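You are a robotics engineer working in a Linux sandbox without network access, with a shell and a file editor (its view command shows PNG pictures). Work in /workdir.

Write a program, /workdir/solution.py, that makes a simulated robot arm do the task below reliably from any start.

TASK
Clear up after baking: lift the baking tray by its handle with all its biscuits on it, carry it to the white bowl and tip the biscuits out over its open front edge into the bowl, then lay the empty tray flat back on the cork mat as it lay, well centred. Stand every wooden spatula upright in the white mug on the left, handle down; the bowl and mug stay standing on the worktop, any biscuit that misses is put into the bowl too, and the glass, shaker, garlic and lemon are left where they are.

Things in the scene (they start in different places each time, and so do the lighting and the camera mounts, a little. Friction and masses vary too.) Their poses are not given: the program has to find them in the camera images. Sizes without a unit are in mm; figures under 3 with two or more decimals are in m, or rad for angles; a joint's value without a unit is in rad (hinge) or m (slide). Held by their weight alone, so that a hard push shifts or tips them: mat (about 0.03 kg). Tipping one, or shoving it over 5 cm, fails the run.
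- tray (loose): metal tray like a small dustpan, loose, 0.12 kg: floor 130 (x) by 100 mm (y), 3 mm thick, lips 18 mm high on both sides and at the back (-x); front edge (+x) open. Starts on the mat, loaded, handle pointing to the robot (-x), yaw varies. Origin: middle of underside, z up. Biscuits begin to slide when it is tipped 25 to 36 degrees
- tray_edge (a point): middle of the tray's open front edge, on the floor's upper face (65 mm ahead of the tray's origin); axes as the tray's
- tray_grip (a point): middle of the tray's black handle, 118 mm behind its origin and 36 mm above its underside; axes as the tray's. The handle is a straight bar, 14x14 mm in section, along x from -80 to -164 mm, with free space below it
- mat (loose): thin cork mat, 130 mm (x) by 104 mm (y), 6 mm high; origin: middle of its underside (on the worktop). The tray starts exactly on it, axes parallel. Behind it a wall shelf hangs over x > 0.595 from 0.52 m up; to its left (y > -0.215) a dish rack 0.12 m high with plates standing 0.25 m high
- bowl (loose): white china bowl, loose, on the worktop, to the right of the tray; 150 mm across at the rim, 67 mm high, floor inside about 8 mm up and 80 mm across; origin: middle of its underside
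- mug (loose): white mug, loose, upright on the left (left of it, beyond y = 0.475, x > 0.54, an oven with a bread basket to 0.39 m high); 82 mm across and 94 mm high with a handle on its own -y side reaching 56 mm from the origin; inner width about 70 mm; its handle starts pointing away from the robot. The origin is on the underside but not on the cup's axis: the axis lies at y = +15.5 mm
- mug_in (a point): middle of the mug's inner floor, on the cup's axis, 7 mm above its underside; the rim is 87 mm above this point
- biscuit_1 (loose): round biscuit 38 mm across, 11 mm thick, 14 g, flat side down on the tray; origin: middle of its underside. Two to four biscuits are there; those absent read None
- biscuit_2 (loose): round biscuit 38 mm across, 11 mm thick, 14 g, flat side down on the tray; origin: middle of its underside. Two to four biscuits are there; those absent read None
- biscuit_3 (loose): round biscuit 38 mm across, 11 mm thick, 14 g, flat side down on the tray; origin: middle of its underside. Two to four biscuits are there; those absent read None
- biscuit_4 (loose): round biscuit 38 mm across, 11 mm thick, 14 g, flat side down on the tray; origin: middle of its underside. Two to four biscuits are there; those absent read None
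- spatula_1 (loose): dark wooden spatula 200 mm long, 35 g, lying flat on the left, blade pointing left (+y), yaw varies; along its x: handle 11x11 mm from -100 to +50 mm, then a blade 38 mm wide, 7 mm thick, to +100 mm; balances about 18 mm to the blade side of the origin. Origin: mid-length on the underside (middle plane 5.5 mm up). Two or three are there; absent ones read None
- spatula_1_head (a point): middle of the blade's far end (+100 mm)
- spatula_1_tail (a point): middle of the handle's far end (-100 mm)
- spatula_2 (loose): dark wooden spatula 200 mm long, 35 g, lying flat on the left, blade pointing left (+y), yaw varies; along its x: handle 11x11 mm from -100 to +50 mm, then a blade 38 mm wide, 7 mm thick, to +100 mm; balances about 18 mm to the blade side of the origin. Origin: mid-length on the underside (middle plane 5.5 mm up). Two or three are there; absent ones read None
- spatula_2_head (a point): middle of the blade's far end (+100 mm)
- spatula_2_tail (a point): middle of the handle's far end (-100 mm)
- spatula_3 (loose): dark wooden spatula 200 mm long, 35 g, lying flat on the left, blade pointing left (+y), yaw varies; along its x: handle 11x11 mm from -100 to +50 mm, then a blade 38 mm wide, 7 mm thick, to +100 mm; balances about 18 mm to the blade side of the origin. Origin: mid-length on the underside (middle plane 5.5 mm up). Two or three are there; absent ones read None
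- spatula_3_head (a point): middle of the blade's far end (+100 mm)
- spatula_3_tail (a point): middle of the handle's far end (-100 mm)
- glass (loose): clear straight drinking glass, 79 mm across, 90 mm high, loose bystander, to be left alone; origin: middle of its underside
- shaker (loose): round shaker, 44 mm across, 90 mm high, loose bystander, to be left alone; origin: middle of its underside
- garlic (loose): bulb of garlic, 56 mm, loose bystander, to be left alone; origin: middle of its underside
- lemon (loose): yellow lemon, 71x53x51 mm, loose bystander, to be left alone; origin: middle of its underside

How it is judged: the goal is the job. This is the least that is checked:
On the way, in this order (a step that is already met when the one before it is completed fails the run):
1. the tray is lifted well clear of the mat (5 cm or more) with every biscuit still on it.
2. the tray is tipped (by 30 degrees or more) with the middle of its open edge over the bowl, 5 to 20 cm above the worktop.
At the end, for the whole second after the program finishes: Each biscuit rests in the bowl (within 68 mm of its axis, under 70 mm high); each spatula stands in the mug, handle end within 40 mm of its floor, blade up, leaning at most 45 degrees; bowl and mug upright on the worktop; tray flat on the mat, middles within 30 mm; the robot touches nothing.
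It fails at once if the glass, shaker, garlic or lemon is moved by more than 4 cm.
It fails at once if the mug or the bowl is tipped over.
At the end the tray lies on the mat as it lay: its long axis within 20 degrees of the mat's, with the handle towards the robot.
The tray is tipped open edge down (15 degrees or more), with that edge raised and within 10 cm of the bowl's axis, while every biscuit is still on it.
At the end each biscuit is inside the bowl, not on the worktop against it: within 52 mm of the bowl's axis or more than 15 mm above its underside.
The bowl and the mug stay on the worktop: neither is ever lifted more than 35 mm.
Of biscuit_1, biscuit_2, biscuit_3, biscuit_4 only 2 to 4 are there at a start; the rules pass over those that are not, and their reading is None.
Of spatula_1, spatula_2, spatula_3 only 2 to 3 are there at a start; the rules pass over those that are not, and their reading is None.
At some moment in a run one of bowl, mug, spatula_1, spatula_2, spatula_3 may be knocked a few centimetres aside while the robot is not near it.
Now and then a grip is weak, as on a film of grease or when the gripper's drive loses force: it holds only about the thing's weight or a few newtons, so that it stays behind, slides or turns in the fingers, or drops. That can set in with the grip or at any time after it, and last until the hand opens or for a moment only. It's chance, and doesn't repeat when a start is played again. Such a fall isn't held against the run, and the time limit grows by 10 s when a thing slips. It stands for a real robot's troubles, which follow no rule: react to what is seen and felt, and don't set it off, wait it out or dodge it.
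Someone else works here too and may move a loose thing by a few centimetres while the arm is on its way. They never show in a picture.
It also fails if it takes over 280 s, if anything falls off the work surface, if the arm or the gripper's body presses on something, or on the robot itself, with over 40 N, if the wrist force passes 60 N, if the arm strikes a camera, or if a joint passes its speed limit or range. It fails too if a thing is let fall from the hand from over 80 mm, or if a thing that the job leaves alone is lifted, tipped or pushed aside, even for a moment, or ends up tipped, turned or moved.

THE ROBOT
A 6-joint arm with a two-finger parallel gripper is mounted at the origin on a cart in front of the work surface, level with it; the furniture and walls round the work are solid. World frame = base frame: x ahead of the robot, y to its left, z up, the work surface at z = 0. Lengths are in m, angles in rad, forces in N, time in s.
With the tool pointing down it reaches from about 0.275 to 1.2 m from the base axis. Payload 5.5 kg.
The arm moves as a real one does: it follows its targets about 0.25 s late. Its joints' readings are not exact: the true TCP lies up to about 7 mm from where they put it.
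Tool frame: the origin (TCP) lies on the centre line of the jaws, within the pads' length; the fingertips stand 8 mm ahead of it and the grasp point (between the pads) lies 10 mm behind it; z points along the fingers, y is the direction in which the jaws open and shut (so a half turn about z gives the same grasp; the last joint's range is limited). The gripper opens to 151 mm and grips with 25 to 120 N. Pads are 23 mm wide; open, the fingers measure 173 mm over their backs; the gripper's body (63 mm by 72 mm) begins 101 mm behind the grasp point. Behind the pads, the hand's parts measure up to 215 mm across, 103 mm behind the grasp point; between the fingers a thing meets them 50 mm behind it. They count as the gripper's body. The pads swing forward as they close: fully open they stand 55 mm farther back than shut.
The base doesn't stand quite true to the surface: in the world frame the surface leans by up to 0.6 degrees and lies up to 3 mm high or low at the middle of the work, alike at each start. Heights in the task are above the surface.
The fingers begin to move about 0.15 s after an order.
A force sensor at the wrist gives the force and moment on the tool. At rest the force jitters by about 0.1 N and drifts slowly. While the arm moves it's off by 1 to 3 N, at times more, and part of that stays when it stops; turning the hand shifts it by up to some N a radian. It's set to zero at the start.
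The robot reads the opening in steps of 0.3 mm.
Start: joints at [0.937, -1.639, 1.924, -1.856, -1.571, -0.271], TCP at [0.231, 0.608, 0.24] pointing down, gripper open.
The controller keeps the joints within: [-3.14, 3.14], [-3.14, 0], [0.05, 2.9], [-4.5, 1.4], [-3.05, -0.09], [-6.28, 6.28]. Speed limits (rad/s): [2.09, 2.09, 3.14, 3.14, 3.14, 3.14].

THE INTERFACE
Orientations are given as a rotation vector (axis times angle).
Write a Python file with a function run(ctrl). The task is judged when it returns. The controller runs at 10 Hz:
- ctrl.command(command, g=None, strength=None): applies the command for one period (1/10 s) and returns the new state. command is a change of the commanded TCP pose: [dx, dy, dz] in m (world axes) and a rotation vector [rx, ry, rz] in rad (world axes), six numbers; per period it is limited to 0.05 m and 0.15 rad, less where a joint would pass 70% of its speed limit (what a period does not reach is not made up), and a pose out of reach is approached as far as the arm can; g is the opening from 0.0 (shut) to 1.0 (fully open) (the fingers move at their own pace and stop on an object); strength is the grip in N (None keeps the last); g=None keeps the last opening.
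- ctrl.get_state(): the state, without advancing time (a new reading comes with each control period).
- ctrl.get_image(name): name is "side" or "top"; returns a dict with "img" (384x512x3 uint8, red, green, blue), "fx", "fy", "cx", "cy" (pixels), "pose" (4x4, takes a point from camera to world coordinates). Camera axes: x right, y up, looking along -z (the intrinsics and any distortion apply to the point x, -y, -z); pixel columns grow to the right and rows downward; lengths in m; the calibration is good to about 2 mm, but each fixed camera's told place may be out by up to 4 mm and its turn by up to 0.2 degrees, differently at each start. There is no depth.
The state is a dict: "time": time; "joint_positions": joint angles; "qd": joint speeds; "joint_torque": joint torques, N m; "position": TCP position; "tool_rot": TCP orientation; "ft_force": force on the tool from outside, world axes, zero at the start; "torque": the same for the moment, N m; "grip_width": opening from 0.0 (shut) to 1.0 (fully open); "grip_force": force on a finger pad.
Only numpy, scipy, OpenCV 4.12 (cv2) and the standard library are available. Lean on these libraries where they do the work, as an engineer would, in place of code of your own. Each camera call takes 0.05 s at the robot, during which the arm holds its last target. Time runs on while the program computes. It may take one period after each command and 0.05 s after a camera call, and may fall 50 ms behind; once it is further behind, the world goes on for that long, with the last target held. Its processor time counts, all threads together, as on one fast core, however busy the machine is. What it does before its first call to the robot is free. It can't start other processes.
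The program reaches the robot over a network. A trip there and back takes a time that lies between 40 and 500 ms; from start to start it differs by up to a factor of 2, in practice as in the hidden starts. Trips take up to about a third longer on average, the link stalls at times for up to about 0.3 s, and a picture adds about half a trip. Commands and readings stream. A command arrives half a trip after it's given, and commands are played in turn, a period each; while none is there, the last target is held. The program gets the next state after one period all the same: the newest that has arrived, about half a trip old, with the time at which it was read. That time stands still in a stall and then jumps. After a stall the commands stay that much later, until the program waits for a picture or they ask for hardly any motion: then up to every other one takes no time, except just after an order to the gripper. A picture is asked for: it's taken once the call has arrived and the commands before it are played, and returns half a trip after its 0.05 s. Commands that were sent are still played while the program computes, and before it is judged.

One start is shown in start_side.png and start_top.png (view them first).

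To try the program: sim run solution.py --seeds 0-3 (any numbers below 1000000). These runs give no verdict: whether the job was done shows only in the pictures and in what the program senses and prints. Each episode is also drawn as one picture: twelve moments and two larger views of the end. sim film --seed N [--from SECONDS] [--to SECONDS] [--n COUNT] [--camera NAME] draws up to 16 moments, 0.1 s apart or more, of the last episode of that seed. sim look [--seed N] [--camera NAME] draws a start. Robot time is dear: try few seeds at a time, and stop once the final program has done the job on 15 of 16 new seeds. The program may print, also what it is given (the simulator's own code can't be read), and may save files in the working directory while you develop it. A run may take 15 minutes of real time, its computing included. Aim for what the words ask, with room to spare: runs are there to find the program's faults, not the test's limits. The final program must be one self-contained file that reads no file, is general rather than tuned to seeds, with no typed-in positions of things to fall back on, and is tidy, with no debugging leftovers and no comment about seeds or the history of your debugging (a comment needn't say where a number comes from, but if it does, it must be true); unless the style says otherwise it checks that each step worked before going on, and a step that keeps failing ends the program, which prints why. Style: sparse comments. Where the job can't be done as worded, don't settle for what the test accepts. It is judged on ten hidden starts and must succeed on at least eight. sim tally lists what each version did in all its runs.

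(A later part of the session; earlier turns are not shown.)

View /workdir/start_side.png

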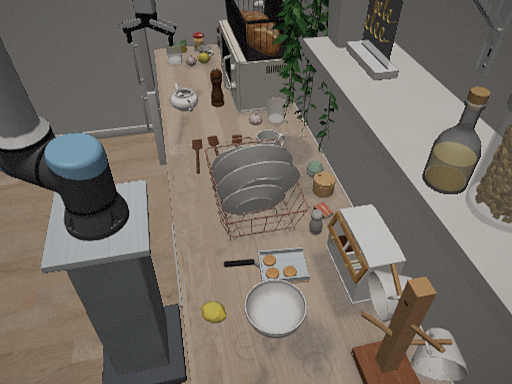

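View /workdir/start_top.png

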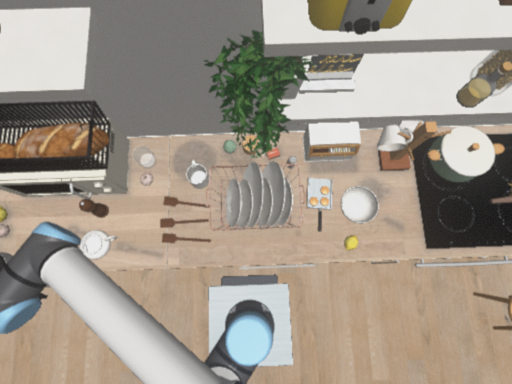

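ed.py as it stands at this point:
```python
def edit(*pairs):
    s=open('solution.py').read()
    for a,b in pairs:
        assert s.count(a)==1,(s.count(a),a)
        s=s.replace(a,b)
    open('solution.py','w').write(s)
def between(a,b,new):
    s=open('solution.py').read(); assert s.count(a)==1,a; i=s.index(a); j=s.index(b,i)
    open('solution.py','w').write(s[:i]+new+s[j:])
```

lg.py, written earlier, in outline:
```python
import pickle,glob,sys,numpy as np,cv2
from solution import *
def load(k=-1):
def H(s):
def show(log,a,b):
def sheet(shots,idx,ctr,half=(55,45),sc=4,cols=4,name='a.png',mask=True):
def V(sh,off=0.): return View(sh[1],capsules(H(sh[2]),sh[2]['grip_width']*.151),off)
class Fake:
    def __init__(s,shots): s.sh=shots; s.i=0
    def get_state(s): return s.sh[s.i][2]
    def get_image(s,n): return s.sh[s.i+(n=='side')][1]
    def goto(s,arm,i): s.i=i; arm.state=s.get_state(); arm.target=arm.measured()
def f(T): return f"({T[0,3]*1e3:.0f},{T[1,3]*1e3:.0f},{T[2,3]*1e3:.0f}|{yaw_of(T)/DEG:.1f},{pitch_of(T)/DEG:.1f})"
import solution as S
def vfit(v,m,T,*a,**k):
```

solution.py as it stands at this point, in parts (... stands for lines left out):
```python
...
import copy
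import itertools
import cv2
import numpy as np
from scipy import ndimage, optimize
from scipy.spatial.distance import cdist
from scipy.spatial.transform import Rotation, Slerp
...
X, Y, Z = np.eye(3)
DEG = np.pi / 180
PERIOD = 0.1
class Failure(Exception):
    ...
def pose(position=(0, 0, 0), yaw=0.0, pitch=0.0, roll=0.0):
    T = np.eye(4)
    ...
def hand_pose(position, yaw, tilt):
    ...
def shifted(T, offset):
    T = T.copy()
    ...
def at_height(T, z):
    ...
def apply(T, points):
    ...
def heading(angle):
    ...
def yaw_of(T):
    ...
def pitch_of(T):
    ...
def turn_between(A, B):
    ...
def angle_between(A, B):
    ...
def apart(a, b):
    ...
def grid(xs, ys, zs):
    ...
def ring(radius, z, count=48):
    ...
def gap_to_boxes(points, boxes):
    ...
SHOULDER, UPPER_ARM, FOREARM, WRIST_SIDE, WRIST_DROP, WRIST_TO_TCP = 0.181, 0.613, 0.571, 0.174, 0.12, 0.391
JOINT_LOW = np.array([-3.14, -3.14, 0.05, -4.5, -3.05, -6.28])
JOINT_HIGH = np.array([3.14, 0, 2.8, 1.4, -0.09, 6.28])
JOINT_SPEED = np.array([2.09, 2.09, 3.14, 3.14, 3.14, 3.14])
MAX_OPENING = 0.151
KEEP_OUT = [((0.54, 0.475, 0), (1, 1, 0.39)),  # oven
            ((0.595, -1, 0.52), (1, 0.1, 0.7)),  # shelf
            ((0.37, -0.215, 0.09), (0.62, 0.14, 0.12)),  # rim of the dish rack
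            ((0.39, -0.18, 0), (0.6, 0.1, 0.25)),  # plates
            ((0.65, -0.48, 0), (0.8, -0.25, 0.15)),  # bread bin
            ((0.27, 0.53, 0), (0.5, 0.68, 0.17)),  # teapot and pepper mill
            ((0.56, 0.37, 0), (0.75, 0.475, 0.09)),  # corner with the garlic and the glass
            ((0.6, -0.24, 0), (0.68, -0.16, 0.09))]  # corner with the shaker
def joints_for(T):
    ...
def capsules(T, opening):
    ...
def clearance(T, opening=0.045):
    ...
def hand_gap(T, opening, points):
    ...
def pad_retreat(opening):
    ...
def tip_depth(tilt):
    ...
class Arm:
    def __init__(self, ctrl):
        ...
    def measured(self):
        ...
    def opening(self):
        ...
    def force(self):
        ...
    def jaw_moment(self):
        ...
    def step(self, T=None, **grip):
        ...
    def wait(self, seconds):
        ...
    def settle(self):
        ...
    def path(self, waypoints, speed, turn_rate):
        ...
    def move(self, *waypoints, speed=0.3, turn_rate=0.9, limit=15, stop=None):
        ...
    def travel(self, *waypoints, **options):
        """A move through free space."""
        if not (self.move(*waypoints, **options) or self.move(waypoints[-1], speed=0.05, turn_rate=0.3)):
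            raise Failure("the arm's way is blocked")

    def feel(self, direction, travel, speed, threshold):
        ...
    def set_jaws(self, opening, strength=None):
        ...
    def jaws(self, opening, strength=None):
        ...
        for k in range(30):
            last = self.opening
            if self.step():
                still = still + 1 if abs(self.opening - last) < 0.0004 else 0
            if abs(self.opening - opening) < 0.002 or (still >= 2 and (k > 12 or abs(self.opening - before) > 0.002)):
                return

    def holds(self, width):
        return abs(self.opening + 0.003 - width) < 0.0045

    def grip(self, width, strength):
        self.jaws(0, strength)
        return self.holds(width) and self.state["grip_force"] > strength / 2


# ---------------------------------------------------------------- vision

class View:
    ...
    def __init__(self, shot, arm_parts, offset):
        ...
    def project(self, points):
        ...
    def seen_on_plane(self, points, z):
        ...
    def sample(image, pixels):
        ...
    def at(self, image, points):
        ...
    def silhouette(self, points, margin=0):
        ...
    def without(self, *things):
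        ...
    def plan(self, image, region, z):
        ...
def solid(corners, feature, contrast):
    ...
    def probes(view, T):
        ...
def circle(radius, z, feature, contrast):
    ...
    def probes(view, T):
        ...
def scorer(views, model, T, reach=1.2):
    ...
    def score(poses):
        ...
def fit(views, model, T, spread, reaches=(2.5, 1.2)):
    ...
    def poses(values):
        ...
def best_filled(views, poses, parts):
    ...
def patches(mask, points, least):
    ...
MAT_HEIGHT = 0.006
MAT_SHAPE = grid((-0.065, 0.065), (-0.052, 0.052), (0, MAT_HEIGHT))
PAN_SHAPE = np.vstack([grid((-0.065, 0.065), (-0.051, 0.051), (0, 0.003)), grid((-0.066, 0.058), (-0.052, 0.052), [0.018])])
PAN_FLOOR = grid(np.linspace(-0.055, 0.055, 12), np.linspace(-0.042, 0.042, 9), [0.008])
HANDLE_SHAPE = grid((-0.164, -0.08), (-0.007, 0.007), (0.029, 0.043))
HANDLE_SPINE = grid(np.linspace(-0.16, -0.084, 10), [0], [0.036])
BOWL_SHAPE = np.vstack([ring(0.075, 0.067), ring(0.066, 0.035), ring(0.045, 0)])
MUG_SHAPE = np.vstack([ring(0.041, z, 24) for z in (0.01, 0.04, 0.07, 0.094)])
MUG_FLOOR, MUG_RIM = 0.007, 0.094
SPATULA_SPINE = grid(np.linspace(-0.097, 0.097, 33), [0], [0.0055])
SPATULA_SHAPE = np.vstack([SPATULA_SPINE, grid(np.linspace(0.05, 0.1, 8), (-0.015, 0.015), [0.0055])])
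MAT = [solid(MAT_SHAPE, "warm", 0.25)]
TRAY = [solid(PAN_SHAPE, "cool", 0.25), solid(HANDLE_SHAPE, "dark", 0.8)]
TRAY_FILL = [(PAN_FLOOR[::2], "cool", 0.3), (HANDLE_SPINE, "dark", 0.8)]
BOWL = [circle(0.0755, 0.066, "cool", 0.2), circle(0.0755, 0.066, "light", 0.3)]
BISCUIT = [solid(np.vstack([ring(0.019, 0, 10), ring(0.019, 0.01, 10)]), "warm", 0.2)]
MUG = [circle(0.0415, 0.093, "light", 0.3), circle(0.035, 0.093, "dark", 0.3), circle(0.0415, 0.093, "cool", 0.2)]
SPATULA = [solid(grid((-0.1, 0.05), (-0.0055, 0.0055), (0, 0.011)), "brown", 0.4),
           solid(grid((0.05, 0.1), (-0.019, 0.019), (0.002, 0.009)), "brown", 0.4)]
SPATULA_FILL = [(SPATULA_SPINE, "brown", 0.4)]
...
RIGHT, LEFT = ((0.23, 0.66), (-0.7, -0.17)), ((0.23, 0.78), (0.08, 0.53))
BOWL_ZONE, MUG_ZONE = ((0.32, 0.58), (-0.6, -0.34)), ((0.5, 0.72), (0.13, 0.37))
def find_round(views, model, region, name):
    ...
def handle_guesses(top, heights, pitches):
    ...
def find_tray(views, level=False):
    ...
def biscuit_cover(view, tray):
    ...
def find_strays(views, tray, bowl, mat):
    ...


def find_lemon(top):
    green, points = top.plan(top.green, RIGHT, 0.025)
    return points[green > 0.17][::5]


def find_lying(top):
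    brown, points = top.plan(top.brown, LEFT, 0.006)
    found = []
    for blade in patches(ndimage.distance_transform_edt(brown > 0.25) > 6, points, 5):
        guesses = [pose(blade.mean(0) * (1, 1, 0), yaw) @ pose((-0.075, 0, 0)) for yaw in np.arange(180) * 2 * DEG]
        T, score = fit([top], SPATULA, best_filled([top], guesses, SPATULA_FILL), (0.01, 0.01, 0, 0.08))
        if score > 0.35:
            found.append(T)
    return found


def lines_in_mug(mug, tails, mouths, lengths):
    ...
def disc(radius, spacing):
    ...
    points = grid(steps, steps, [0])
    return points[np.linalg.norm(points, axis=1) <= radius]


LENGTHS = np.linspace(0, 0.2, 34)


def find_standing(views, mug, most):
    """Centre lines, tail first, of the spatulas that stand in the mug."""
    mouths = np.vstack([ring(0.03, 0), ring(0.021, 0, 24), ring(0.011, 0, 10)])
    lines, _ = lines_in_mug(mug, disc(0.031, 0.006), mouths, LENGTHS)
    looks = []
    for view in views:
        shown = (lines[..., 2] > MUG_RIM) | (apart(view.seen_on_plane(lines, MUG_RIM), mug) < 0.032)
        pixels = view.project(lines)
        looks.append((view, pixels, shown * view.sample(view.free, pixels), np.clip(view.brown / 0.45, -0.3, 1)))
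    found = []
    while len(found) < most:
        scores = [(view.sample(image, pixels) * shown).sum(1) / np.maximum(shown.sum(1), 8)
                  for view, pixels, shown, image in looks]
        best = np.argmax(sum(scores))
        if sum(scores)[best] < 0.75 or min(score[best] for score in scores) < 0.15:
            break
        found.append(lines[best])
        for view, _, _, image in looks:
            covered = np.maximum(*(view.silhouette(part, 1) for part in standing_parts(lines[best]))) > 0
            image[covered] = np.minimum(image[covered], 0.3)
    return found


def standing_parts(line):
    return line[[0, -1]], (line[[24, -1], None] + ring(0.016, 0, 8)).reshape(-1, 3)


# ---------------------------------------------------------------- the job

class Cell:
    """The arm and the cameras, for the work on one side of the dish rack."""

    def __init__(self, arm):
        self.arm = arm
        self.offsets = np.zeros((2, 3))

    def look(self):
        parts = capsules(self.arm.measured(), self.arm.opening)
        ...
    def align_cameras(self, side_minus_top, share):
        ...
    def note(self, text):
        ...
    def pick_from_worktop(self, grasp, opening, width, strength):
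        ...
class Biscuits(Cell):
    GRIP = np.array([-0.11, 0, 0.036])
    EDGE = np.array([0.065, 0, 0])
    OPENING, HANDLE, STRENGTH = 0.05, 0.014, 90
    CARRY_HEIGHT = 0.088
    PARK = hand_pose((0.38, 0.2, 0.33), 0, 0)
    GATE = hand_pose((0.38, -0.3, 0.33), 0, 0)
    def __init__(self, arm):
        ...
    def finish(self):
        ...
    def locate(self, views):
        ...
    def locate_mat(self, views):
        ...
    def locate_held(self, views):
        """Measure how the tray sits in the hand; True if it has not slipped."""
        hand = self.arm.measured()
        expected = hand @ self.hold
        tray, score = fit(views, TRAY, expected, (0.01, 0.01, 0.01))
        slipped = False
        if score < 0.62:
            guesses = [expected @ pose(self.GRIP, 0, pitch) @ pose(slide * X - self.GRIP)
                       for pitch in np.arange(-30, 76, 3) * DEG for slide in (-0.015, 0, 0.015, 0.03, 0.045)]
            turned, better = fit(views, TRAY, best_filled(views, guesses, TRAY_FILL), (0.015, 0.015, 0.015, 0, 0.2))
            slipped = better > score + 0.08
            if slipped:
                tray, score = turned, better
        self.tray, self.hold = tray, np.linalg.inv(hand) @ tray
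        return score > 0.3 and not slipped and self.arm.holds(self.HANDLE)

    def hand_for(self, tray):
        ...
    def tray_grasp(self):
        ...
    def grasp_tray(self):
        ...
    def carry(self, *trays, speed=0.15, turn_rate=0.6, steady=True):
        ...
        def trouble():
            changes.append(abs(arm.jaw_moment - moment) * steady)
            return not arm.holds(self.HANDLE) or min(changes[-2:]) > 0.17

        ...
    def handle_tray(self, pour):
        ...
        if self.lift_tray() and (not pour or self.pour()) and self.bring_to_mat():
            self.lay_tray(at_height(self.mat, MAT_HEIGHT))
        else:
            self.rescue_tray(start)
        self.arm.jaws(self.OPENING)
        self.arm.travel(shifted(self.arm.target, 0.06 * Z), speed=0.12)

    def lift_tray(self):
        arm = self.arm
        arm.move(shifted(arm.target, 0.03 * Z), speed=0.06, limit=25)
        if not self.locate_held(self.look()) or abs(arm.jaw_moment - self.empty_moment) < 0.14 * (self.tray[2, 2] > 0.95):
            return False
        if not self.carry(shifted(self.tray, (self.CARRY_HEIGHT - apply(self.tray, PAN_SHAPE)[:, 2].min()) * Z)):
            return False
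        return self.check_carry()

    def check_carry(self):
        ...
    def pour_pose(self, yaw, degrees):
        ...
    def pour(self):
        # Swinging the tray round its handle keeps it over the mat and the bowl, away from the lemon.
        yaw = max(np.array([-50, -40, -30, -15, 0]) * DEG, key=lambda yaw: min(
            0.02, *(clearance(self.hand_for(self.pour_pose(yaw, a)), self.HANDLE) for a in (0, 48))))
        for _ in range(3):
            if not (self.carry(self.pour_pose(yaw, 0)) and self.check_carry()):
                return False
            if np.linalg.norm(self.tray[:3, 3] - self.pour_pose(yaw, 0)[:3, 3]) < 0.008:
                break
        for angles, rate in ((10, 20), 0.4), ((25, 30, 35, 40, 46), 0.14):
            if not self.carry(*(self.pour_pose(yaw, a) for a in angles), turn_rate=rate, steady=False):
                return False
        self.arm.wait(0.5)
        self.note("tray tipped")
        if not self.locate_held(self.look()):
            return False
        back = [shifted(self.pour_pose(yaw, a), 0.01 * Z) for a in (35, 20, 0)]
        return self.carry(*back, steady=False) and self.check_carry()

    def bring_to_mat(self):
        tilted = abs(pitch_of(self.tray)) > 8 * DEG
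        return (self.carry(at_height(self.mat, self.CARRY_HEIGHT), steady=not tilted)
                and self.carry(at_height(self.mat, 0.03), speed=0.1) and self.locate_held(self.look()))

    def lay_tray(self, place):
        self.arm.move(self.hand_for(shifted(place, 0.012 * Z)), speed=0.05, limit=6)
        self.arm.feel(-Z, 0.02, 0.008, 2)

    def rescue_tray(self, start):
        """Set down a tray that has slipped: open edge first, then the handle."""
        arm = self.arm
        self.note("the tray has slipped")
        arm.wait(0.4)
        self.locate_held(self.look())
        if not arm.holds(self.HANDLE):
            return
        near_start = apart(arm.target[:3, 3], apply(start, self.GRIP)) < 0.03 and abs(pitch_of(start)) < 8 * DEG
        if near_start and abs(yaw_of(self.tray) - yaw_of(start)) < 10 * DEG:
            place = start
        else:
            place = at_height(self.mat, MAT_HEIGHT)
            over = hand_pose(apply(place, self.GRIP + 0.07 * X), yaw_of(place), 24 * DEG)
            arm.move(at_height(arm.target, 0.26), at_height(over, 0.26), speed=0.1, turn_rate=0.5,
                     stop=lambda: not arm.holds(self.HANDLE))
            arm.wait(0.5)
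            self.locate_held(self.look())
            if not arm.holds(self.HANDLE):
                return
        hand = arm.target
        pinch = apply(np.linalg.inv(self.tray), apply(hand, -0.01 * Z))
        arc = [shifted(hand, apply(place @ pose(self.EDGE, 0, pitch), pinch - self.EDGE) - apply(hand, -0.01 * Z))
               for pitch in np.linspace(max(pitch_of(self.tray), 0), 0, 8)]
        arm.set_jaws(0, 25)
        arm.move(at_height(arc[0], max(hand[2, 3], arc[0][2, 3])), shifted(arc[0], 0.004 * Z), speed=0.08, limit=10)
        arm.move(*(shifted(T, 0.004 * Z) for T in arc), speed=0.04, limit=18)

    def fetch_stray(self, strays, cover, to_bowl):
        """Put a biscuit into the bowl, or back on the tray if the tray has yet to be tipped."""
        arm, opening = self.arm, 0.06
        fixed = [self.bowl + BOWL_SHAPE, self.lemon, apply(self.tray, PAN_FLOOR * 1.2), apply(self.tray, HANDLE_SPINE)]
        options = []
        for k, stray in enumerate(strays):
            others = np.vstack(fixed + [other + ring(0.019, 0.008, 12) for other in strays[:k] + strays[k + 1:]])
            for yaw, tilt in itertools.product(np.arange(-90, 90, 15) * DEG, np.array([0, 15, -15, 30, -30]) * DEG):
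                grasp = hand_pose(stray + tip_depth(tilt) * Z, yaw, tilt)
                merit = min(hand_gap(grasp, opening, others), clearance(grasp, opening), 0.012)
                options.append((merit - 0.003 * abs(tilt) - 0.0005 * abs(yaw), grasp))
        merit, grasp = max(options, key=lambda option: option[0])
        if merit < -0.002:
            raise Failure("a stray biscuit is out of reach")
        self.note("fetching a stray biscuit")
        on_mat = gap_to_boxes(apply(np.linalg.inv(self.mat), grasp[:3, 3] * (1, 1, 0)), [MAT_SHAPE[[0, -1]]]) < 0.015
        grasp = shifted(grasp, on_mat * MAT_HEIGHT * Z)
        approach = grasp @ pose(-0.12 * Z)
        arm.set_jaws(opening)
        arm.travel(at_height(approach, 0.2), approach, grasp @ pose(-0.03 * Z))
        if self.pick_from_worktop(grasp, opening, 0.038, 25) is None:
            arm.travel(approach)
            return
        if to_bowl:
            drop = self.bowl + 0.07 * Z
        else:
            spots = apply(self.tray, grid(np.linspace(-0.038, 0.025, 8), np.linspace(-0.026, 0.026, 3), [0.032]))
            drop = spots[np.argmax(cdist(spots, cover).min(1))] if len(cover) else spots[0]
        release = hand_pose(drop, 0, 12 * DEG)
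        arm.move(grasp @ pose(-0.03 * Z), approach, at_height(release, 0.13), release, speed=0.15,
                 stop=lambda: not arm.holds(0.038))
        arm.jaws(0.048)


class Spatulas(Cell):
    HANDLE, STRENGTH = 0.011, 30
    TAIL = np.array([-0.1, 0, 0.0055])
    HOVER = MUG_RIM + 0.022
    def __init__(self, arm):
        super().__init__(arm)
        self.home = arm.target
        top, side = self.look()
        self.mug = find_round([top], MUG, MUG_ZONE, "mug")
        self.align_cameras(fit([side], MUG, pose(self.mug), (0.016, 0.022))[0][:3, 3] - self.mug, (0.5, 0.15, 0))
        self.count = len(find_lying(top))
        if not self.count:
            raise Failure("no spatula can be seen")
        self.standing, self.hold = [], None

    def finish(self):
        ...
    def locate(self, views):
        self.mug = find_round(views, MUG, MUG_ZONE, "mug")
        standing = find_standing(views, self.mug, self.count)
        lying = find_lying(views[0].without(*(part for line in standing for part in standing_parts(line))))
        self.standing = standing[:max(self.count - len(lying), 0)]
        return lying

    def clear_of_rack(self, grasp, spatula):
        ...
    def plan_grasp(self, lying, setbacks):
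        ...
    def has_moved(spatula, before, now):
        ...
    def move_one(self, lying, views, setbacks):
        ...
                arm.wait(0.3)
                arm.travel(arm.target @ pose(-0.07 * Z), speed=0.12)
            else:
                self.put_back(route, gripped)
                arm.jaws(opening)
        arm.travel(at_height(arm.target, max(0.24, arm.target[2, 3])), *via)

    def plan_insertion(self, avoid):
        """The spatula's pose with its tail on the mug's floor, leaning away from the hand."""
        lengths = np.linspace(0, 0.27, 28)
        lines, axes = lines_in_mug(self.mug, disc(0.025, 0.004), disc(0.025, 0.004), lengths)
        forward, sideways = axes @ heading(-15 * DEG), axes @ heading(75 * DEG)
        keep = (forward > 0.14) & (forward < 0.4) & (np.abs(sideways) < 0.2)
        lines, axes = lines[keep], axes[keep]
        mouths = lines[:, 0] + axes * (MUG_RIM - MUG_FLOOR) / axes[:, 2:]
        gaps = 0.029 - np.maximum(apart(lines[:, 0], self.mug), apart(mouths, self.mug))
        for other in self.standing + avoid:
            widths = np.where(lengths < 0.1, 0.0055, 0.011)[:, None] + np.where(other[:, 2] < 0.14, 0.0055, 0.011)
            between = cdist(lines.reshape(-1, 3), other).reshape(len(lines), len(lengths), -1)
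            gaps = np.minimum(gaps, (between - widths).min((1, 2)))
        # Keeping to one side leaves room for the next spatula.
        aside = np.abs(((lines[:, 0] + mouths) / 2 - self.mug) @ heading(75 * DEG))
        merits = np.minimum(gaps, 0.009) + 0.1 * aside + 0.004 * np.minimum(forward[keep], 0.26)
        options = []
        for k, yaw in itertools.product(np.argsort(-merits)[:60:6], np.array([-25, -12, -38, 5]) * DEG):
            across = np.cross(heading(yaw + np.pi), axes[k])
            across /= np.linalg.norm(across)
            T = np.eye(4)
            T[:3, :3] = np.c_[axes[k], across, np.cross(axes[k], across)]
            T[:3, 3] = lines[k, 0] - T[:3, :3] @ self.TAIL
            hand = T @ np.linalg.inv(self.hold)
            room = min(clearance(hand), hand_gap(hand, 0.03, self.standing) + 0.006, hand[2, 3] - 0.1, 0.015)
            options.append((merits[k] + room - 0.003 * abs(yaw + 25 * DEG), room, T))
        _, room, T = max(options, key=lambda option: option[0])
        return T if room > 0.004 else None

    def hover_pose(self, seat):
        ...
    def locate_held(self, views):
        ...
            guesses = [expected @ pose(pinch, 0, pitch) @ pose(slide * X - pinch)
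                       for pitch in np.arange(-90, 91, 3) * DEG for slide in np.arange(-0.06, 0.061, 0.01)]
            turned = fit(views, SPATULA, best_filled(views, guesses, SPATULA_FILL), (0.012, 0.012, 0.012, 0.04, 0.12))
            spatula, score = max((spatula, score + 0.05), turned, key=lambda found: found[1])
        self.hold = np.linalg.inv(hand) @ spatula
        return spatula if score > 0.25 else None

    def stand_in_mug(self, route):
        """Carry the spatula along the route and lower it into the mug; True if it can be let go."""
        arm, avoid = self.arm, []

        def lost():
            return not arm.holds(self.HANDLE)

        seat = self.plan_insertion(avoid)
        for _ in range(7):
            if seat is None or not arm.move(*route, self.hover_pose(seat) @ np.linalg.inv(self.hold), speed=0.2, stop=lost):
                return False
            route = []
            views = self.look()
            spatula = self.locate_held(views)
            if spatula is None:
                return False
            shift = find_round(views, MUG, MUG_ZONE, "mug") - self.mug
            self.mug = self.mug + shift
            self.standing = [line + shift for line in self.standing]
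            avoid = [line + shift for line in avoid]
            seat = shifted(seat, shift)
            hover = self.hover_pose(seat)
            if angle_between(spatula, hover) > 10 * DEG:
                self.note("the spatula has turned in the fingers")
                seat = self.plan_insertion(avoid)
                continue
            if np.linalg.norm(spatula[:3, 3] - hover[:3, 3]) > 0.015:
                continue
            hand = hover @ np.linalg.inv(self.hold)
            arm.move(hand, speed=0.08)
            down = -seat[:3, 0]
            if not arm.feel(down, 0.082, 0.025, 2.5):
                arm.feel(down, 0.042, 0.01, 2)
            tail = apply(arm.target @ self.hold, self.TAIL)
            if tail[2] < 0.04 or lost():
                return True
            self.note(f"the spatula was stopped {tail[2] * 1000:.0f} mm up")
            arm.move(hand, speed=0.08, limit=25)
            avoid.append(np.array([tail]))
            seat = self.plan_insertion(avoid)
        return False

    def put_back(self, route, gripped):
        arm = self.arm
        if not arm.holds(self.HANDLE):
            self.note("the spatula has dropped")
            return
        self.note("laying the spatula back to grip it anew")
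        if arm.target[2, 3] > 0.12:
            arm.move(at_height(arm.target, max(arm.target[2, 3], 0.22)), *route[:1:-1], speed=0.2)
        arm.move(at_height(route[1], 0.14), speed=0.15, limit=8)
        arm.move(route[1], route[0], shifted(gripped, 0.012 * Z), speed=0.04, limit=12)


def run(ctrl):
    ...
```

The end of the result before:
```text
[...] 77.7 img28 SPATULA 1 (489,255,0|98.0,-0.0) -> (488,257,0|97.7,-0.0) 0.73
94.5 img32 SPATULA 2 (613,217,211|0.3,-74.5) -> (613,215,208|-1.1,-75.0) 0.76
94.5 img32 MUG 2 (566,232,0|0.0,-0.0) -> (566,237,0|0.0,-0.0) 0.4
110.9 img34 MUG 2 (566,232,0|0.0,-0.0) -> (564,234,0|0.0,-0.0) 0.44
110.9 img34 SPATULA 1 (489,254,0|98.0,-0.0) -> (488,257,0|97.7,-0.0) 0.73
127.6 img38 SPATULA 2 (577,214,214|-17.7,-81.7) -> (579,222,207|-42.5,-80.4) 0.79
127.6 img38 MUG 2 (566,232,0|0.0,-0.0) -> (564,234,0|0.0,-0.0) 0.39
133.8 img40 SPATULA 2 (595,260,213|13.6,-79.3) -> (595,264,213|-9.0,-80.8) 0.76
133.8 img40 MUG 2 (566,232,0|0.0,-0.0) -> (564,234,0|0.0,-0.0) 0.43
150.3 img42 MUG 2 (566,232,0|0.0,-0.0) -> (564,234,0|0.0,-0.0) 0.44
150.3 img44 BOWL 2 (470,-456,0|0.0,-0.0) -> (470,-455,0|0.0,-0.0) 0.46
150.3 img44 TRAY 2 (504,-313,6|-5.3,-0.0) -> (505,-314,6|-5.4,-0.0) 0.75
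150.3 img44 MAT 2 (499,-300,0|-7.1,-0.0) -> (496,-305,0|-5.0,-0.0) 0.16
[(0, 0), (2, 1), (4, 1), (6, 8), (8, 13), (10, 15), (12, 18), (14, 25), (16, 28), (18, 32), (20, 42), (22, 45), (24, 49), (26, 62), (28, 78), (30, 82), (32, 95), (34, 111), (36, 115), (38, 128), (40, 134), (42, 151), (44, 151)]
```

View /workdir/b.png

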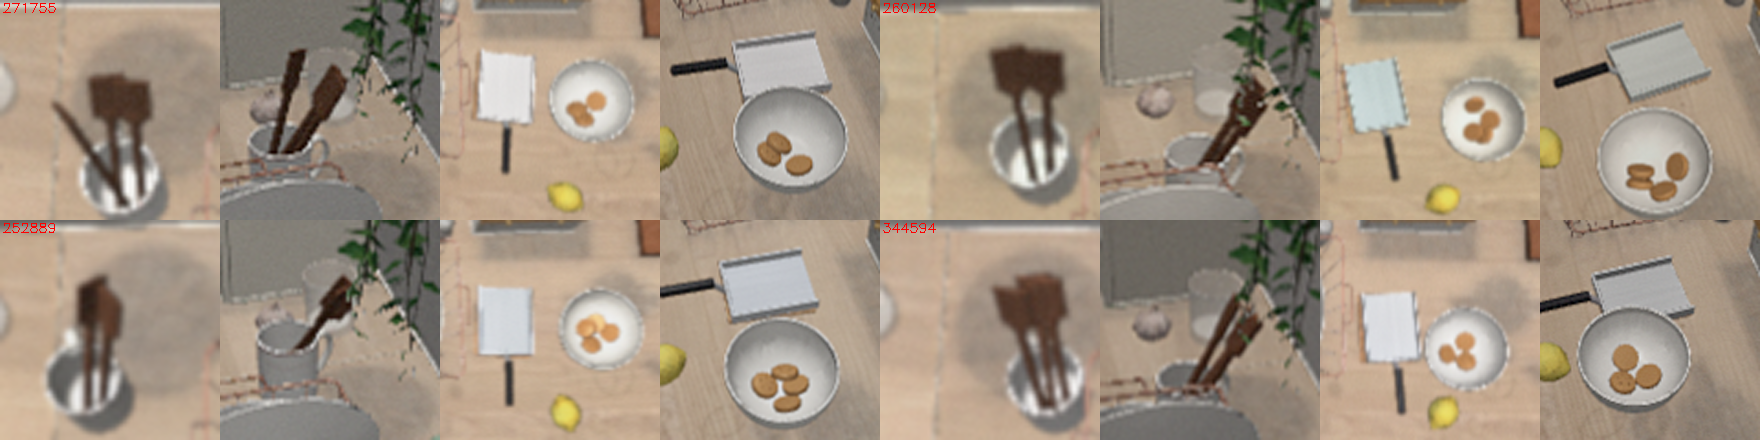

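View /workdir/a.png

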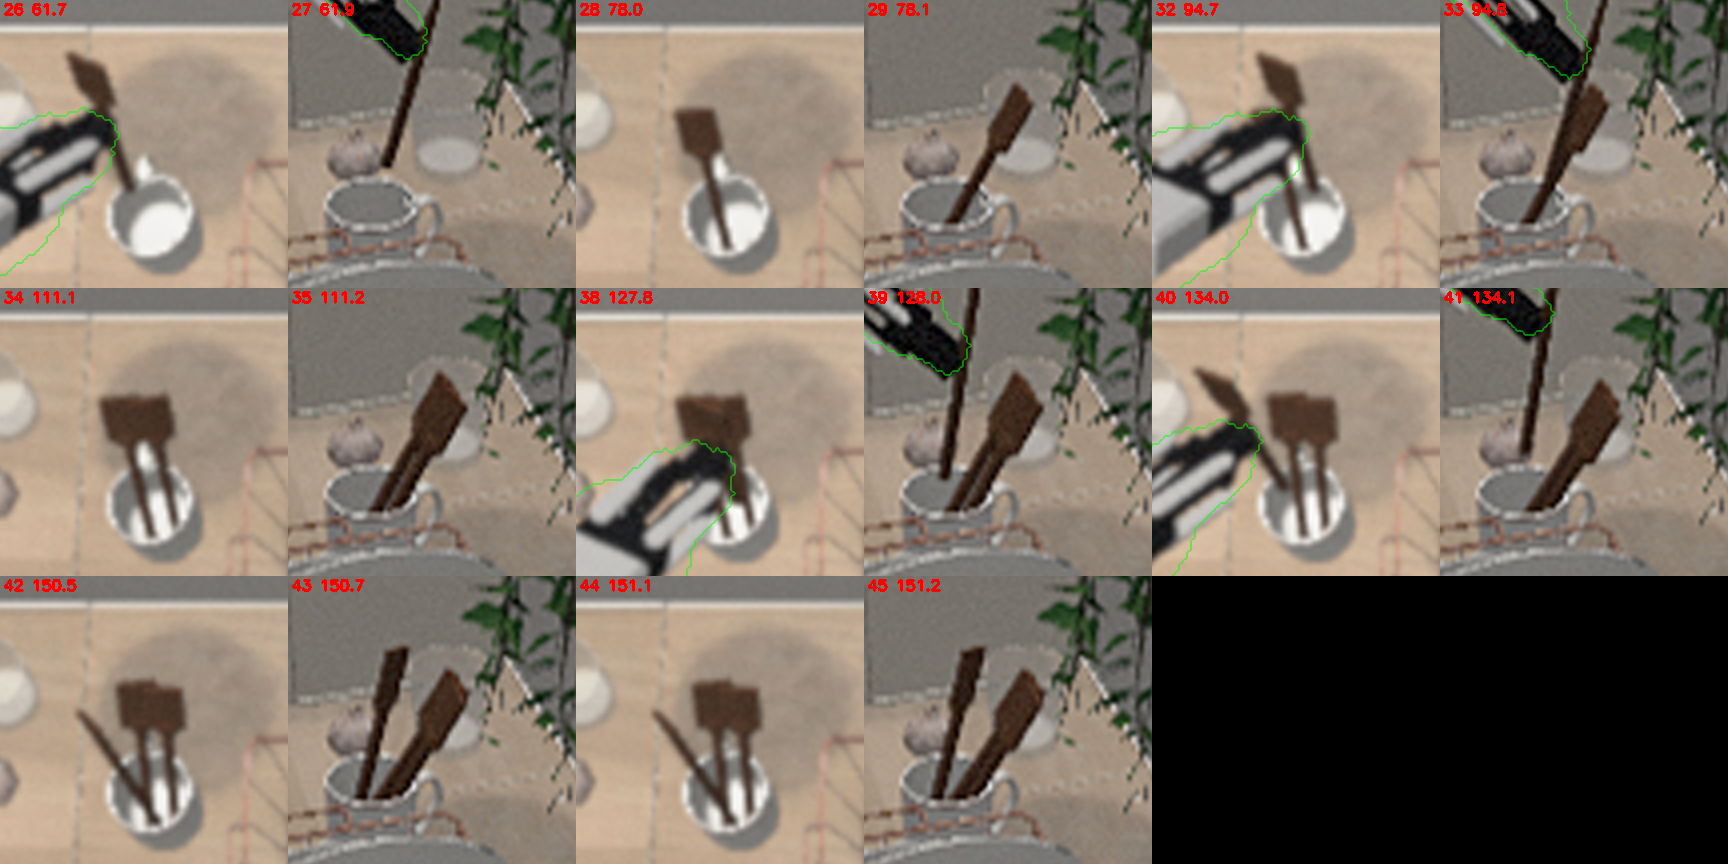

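```bash
cd /workdir; python3 - <<'E'
from ed import *
between("def find_standing","# ---------------------------------------------------------------- the job",'''def find_standing(views, mug, most):
    """Centre lines, tail first, of the spatulas that stand in the mug."""
    tails = np.vstack([disc(0.031, 0.006)] + [ring(0.03, z, 24) for z in (0.012, 0.024, 0.036)])
    mouths = np.vstack([ring(0.03, 0), ring(0.024, 0, 32), ring(0.017, 0, 16), ring(0.009, 0, 8)])
    lines, _ = lines_in_mug(mug, tails, mouths, LENGTHS)
    pixels = [view.project(lines) for view in views]
    shown = [((lines[..., 2] > MUG_RIM) | (apart(view.seen_on_plane(lines, MUG_RIM), mug) < 0.032))
             * view.sample(view.free, p) for view, p in zip(views, pixels)]
    brown = [np.clip((view.brown + 0.1) / 0.5, -0.5, 1) for view in views]
    cover = sum((view.sample(image, p) * s).sum(1) / np.maximum(s.sum(1), 8)
                for view, image, p, s in zip(views, brown, pixels, shown)) / 2
    likely = np.argsort(-cover)[:600]
    found = []
    while len(found) < most:
        # Each further spatula must account for brown that the earlier ones do not.
        fresh = sum((view.sample(np.maximum(image, 0), p[likely]) * s[likely]).sum(1)
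                    for view, image, p, s in zip(views, brown, pixels, shown))
        best = np.argmax(cover[likely] + fresh / 40)
        if DBG: print('    ',round(cover[likely[best]],2),round(fresh[best],1),(lines[likely[best]][[0,-1]]-mug).ravel()*1e3)
        if cover[likely[best]] < 0.5 or fresh[best] < 5:
            break
        found.append(lines[likely[best]])
        for view, image in zip(views, brown):
            for part in standing_parts(found[-1]):
                image *= 1 - view.silhouette(part)
    return found


def standing_parts(line):
    return [(line[ends, None] + ring(radius, 0, 8)).reshape(-1, 3) for ends, radius in (([0, -1], 0.007), ([24, -1], 0.018))]


''')
edit(("LENGTHS = ","DBG=0\nLENGTHS = "))
E
cat > t4.py <<'E'
from lg import *
S.DBG=1
for n in sys.argv[1:]:
    log,sh=load(n);c=Fake(sh);arm=Arm(c);P=Spatulas(arm);print(n,P.count)
    ks=[i for i in range(6,len(sh),2) if np.linalg.norm(sh[i][2]['position']-sh[0][2]['position'])<.02]
    for i in ks:
        c.goto(arm,i);v=P.look();m=find_round(v,MUG,MUG_ZONE,'');st=find_standing(v,m,4)
        print('  ',i,len(st),'lying',len(find_lying(v[0])),[round(np.degrees(np.arccos((l[-1,2]-l[0,2])/.2))) for l in st])
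E
python3 t4.py data/run_1799221271755.pkl data/run_1799221260128.pkl data/run_1799221252889.pkl data/run_1799221344594.pkl
```

```text
data/run_1799221271755.pkl 3
     -0.05 9.0 [  26.   -15.    43.  -114.3   43.1  173.2]
   22 0 lying 3 []
     0.83 44.4 [-18.    6.    7.   65.8  12.6 188.5]
     0.83 0.0 [-18.    6.    7.   65.8  12.6 188.5]
   28 1 lying 3 [25]
     0.77 41.5 [-18.   12.    7.   65.8   6.1 188.5]
     0.76 32.6 [-24.  -18.    7.   72.3 -18.5 182.3]
     0.79 0.0 [-30.    6.    7.   72.8  12.3 178.4]
   34 2 lying 2 [25, 29]
     0.83 46.7 [  0.   18.    7.   64.  -12.3 194.1]
     0.7 31.7 [-24.  -12.    7.   27.8  33.3 194.8]
     0.74 26.2 [-26.  -15.   19.   80.3 -29.  187.9]
     0.84 0.6 [-24.   12.    7.   71.6  -2.7 182. ]
   42 3 lying 1 [21, 20, 32]
     0.83 46.7 [  0.   18.    7.   64.  -12.3 194.1]
     0.59 34.6 [-30.    0.   19.   42.7  41.2 200.7]
     0.74 25.4 [-26.  -15.   19.   80.3 -29.  187.9]
     0.85 0.0 [-24.  -18.    7.   68.2 -24.6 184.4]
   44 3 lying 1 [21, 25, 32]
data/run_1799221260128.pkl 2
     -0.14 3.3 [  21.2  -21.2   43.  -112.3   44.6  176.6]
   22 0 lying 2 []
     0.68 36.6 [-30.    6.    7.   80.4  16.5 173.4]
     0.68 0.0 [-30.    6.    7.   80.4  16.5 173.4]
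   28 1 lying 2 [34]
     0.72 37.2 [-30.    6.    7.   82.2   9.4 172.5]
     0.7 27.5 [-24.   -6.    7.   71.6 -30.5 181. ]
     0.73 0.0 [-26.  -15.   19.   66.7 -26.7 195.8]
   34 2 lying 0 [34, 30]
     0.73 37.7 [-30.    6.    7.   82.2   9.4 172.5]
     0.61 31.8 [-30.    0.   19.   84.4 -38.8 178.4]
     0.73 0.0 [-30.    6.    7.   82.2   9.4 172.5]
   36 2 lying 0 [34, 37]
data/run_1799221252889.pkl 2
     -0.12 4.2 [  26.   -15.    43.  -117.1   33.6  174. ]
   22 0 lying 2 []
     -0.13 4.1 [  29.    -7.8   43.  -118.2   31.7  172.5]
   26 0 lying 2 []
     0.76 40.2 [-24.   12.    7.   78.1 -26.1 174.7]
     0.76 0.0 [-24.   12.    7.   78.1 -26.1 174.7]
   34 1 lying 2 [33]
     0.79 41.9 [-18.   12.    7.   75.2 -27.2 179.6]
     0.77 21.6 [-30.    0.    7.   58.8 -51.3 178.7]
     0.84 0.0 [-29.   -7.8  19.   75.9 -43.4 185.5]
   40 2 lying 1 [30, 31]
data/run_1799221344594.pkl 3
     -0.13 4.4 [  30.     0.    43.  -118.2   29.5  174. ]
   22 0 lying 3 []
     0.82 43.5 [-18.   12.    7.   77.9 -12.  180.9]
     0.82 0.0 [-24.   12.    7.   80.8  -3.8 176.6]
   28 1 lying 3 [30]
     0.81 41.5 [-30.    6.    7.   83.2   2.1 171.8]
     0.8 10.2 [-24.  -18.    7.   78.   -5.1 178.6]
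     0.81 0.0 [-30.    6.    7.   83.2   2.1 171.8]
   34 2 lying 2 [34, 31]
     0.82 47.4 [-12.   12.    7.   63.9  25.3 191.5]
     0.81 40.3 [-24.    6.    7.   81.3  -5.7 176.6]
     0.78 8.6 [-12.  -18.    7.   70.9  -4.4 188.5]
     0.83 0.0 [-18.   12.    7.   68.4  24.9 186.9]
   40 3 lying 1 [23, 32, 25]
```

```bash
cd /workdir; python3 - <<'E'
from ed import *
edit(("DBG=0\n",""),
("        if DBG: print('    ',round(cover[likely[best]],2),round(fresh[best],1),(lines[likely[best]][[0,-1]]-mug).ravel()*1e3)\n",""),
("cover[likely[best]] < 0.5 or fresh[best] < 5:","cover[likely[best]] < 0.45 or fresh[best] < 3.5:"),
("def find_lying(top):","def find_lying(top, mug):"),
("        if score > 0.35:\n            found.append(T)","        if score > 0.35 and apart(apply(T, SPATULA_SPINE), mug).min() > 0.036:\n            found.append(T)"),
("len(find_lying(top))","len(find_lying(top, self.mug))"),
("""        standing = find_standing(views, self.mug, self.count)
        lying = find_lying(views[0].without(*(part for line in standing for part in standing_parts(line))))
        self.standing = standing[:max(self.count - len(lying), 0)]
        return lying
""","""        self.standing = find_standing(views, self.mug, self.count)
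        return find_lying(self.hide_standing(views)[0], self.mug)

    def hide_standing(self, views):
        return [view.without(*(part for line in self.standing for part in standing_parts(line))) for view in views]
"""),
("""        if not (self.move(*waypoints, **options) or self.move(waypoints[-1], speed=0.05, turn_rate=0.3)):
            raise Failure("the arm's way is blocked")
""","""        if self.move(*waypoints, **options):
            return
        near = np.linalg.norm(waypoints[-1][:3, 3] - self.target[:3, 3]) < 0.07
        if not (near and self.move(waypoints[-1], speed=0.02, turn_rate=0.3, limit=25)):
            raise Failure("the arm's way is blocked")
"""),
("""    def holds(self, width):
        return abs(self.opening + 0.003 - width) < 0.0045

    def grip(self, width, strength):
        self.jaws(0, strength)
        return self.holds(width) and self.state""","""    def empty(self):
        return self.opening < 0.002

    def grip(self, width, strength):
        self.jaws(0, strength)
        return abs(self.opening + 0.003 - width) < 0.0045 and self.state"""),
("and not slipped and self.arm.holds(self.HANDLE)","and not slipped and not self.arm.empty()"),
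("return not arm.holds(self.HANDLE) or min(changes","return arm.empty() or min(changes"),
("""        self.locate_held(self.look())
        if not arm.holds(self.HANDLE):
            return
        near_start""","""        self.locate_held(self.look())
        if arm.empty():
            return
        near_start"""),
("""speed=0.1, turn_rate=0.5,
                     stop=lambda: not arm.holds(self.HANDLE))""","speed=0.1, turn_rate=0.5, stop=arm.empty)"),
("""            if not arm.holds(self.HANDLE):
                return
        hand =""","""            if arm.empty():
                return
        hand ="""),
("""release, speed=0.15,
                 stop=lambda: not arm.holds(0.038))""","release, speed=0.15, stop=arm.empty)"),
("""        if not arm.holds(self.HANDLE):
            self.note("the spatula has dropped")""","""        if arm.empty():
            self.note("the spatula has dropped")"""),
("""        arm.move(shifted(arm.target, 0.03 * Z), speed=0.06, limit=25)
""","""        aside = self.clear_of_bowl(self.tray) * (self.tray[2, 3] < 0.02)
        lifts = 0.007 * Z, aside + 0.012 * Z, aside + 0.03 * Z
        arm.move(*(shifted(arm.target, lift) for lift in lifts), speed=0.06, limit=25)
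"""),
("""    def lift_tray(self):""","""    def clear_of_bowl(self, tray):
        \"\"\"The sideways shift that takes the tray out from under the bowl's rim.\"\"\"
        local = apply(np.linalg.inv(tray), self.bowl)
        away = (apply(tray, np.clip(local, PAN_SHAPE.min(0), PAN_SHAPE.max(0))) - self.bowl) * (1, 1, 0)
        gap = np.linalg.norm(away) + 1e-6
        return away / gap * np.clip(0.08 - gap, 0, 0.03)

    def lift_tray(self):"""),
("""        return (self.carry(at_height(self.mat, self.CARRY_HEIGHT), steady=not tilted)
                and self.carry(at_height(self.mat, 0.03), speed=0.1) and self.locate_held(self.look()))""",
"""        over = shifted(self.mat, self.clear_of_bowl(self.mat))
        return (self.carry(at_height(over, self.CARRY_HEIGHT), steady=not tilted)
                and self.carry(at_height(over, 0.03), speed=0.1) and self.locate_held(self.look()))"""),
("""        self.arm.move(self.hand_for(shifted(place, 0.012 * Z)), speed=0.05, limit=6)
        self.arm.feel(-Z, 0.02, 0.008, 2)""","""        above = shifted(place, 0.008 * Z)
        self.arm.move(self.hand_for(shifted(above, self.clear_of_bowl(place))), self.hand_for(above), speed=0.04, limit=8)
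        self.arm.feel(-Z, 0.018, 0.008, 2)"""),
)
between("    def stand_in_mug","    def put_back",'''    def follow_mug(self, views, seat):
        """Find the mug again; returns the seat, moved with it, and how far it went."""
        shift = find_round(views, MUG, MUG_ZONE, "mug") - self.mug
        self.mug = self.mug + shift
        self.standing = [line + shift for line in self.standing]
        return shifted(seat, shift), np.linalg.norm(shift)

    def stand_in_mug(self, route):
        """Carry the spatula along the route and lower it into the mug; True if it can be let go."""
        arm, snags = self.arm, []
        seat = self.plan_insertion(snags)
        for _ in range(5):
            if seat is None:
                break
            # Beside the mug, the spatula is not seen against those that stand in it.
            beside = shifted(self.hover_pose(seat), np.array([-0.025, 0.04, 0.005]) * bool(self.standing))
            if not arm.move(*route, beside @ np.linalg.inv(self.hold), speed=0.2, stop=arm.empty):
                break
            route = []
            views = self.look()
            seat, _ = self.follow_mug(views, seat)
            spatula = self.locate_held(self.hide_standing(views))
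            if spatula is None:
                break
            if angle_between(spatula, seat) > 10 * DEG:
                self.note("the spatula has turned in the fingers")
                seat = self.plan_insertion(snags)
                continue
            hand = self.hover_pose(seat) @ np.linalg.inv(self.hold)
            if not arm.move(hand, speed=0.1, limit=8, stop=arm.empty):
                continue
            seat, shift = self.follow_mug(self.look(), seat)
            if shift > 0.006:
                continue
            down = -seat[:3, 0]
            if not arm.feel(down, 0.082, 0.025, 2.5):
                arm.feel(down, 0.042, 0.01, 2)
            tail = apply(arm.target @ self.hold, self.TAIL)
            if tail[2] < 0.04 or arm.empty():
                return True
            self.note(f"the spatula was stopped {tail[2] * 1000:.0f} mm up")
            arm.move(hand, speed=0.08, limit=25)
            snags.append(np.array([tail - self.mug]))
            seat = self.plan_insertion(snags)
        return False

''')
edit(("def plan_insertion(self, avoid):","def plan_insertion(self, snags):"),("self.standing + avoid:","self.standing + [self.mug + snag for snag in snags]:"))
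E
cat > t5.py <<'E'
from lg import *
P=Spatulas.__new__(Spatulas);P.standing=[]
for tilt in(0,12,30):
  print('tilt',tilt);P.hold=np.linalg.inv(hand_pose((.02,0,.015),0,-tilt*DEG))
  for x in(.54,.57,.6,.63,.67):
    o=[]
    for y in(.15,.18,.22,.26,.3,.34):
        P.mug=np.array([x,y,0]);s=P.plan_insertion([])
        if s is None:o.append('   None    ');continue
        Hh=[T@np.linalg.inv(P.hold) for T in(s,P.hover_pose(s),shifted(P.hover_pose(s),(-.025,.04,.005)))]
        Hh.append(Hh[0]@pose(-.07*Z));Hh.append(at_height(Hh[-1],.24))
        o.append(f"{min(map(clearance,Hh))*1e3:4.0f} y{np.degrees(np.arctan2(Hh[0][1,2],Hh[0][0,2])):4.0f} ")
    print(x,*o)
P.mug=np.array([.62,.22,0])
for yaw in(70,90,110,0,180,-90):
  print('yaw',yaw)
  for x in(.29,.34,.42,.49,.53):
    o=[]
    for y in(.2,.25,.3,.34):
        try: sp,g,op,a=P.plan_grasp([pose((x,y,0),yaw*DEG)],0);o.append(f"t{pitch_of(g)/DEG:3.0f} o{op*1e3:.0f} c{min(clearance(at_height(g,z)) for z in(.02,.06,.12,.18,.23))*1e3:4.0f}")
        except Failure:o.append('    fail     ')
    print(x,*o,sep=' | ')
E
python3 t5.py
```

```text
tilt 0
0.54    5 y -40    27 y -27    66 y -27    45 y -27    26 y -27    31 y -25 
0.57    5 y -40    27 y -27    66 y -27    39 y -27    19 y -27    25 y -25 
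0.6    5 y -40    27 y -27    63 y -27    39 y -27    16 y -26    17 y -25 
0.63    6 y -40    23 y -27    58 y -27    37 y -27    20 y -27    12 y -26 
0.67   19 y -40    16 y -27    50 y -27    24 y -27     5 y -27    -6 y -26 
tilt 12
0.54    6 y -42    27 y -28    66 y -28    50 y -28    30 y -28     6 y -28 
0.57    6 y -42    27 y -28    66 y -28    45 y -28    30 y -28    -1 y -28 
0.6    6 y -42    27 y -28    66 y -28    45 y -28    18 y -28    -9 y -28 
0.63    6 y -42    28 y -28    67 y -28    40 y -28     4 y -28    -7 y -25 
0.67   16 y -28    36 y -28    56 y -28    20 y -28   -15 y -28     5 y -25 
tilt 30
0.54    6 y -47    27 y -31    66 y -31    57 y -31    31 y -31     7 y -31 
0.57    6 y -47    27 y -31    66 y -31    55 y -31    27 y -31    -1 y -31 
0.6    6 y -47    27 y -31    66 y -31    45 y -31    11 y -31     6 y -26 
0.63    7 y -47    28 y -31    67 y -31    30 y -31    -4 y -31   -12 y -26 
0.67   28 y -31    43 y -31    55 y -31    18 y -31     8 y -26     4 y -26 
yaw 70
0.29 | t 30 o42 c  74 | t 30 o42 c 111 | t 30 o42 c  67 | t 30 o42 c  33
0.34 | t 30 o42 c  61 | t 30 o42 c  73 | t 30 o42 c  67 | t 30 o42 c  33
0.42 | t 24 o42 c  60 | t 24 o42 c  26 | t 18 o42 c  27 | t 18 o42 c  16
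0.49 | t 18 o42 c  60 | t 18 o42 c  42 | t 12 o42 c  30 | t  6 o42 c  17
0.53 | t 18 o42 c  52 | t 18 o36 c  40 | t 12 o42 c  25 | t  6 o42 c  17
yaw 90
0.29 | t 30 o42 c  86 | t 30 o42 c 103 | t 30 o42 c  60 | t 30 o42 c  26
0.34 | t 30 o42 c  72 | t 30 o42 c 103 | t 30 o42 c  60 | t 30 o42 c  26
0.42 | t 30 o42 c  72 | t 30 o42 c  65 | t 30 o42 c  60 | t 30 o42 c  26
0.49 | t 30 o42 c  22 | t 18 o42 c  43 | t 12 o42 c  35 | t  6 o42 c  16
0.53 | t 24 o22 c  45 | t 18 o42 c  34 | t 12 o42 c  18 | t 12 o42 c  23
yaw 110
0.29 | t 30 o42 c  98 | t 30 o42 c 114 | t 30 o42 c  70 | t 30 o42 c  37
0.34 | t 30 o42 c  81 | t 30 o42 c 111 | t 30 o42 c  67 | t 30 o42 c  33
0.42 | t 30 o42 c  61 | t 30 o42 c 110 | t 30 o42 c  67 | t 30 o42 c  33
0.49 | t 30 o42 c  61 | t 30 o42 c  67 | t 30 o42 c  35 | t 30 o42 c  32
0.53 | t 30 o32 c  54 | t 30 o42 c  30 | t  6 o42 c  18 | t  6 o42 c  20
yaw 0
0.29 | t 30 o42 c  17 | t 30 o42 c  65 | t 30 o42 c 107 | t 30 o42 c  88
0.34 | t  6 o42 c  18 | t 30 o42 c  55 | t 30 o42 c  61 | t 30 o42 c  62
0.42 |     fail      | t 24 o42 c  35 | t 24 o42 c  26 | t 30 o42 c  12
0.49 |     fail      | t 24 o42 c  11 | t 24 o42 c   3 | t 12 o42 c  18
0.53 |     fail      | t 24 o42 c -49 | t 24 o36 c -22 | t 12 o42 c  23
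yaw 180
0.29 | t  6 o42 c  88 | t 12 o42 c 114 | t 18 o42 c 149 | t 24 o42 c 136
0.34 | t 12 o42 c  46 | t 12 o42 c  76 | t 18 o42 c 121 | t 30 o42 c 136
0.42 |     fail      | t 24 o42 c  55 | t 30 o42 c 106 | t 30 o42 c 136
0.49 |     fail      | t 30 o42 c  55 | t 30 o42 c  90 | t 30 o42 c  82
0.53 |     fail      | t 30 o42 c  55 | t 30 o42 c  56 | t 30 o42 c  42
yaw -90
0.29 | t 30 o42 c  30 | t 30 o42 c  38 | t 24 o42 c  72 | t 30 o42 c  78
0.34 | t  6 o42 c  20 | t 12 o42 c  30 | t 30 o42 c  18 | t 30 o42 c  44
0.42 | t -0 o42 c  25 | t 12 o42 c  24 | t 24 o42 c  24 | t 30 o42 c  29
0.49 | t -0 o42 c  25 | t 12 o42 c  24 | t 24 o42 c  24 | t 30 o42 c  29
0.53 | t -0 o22 c  25 | t 12 o22 c  24 | t 24 o36 c  26 | t 30 o36 c  22
```

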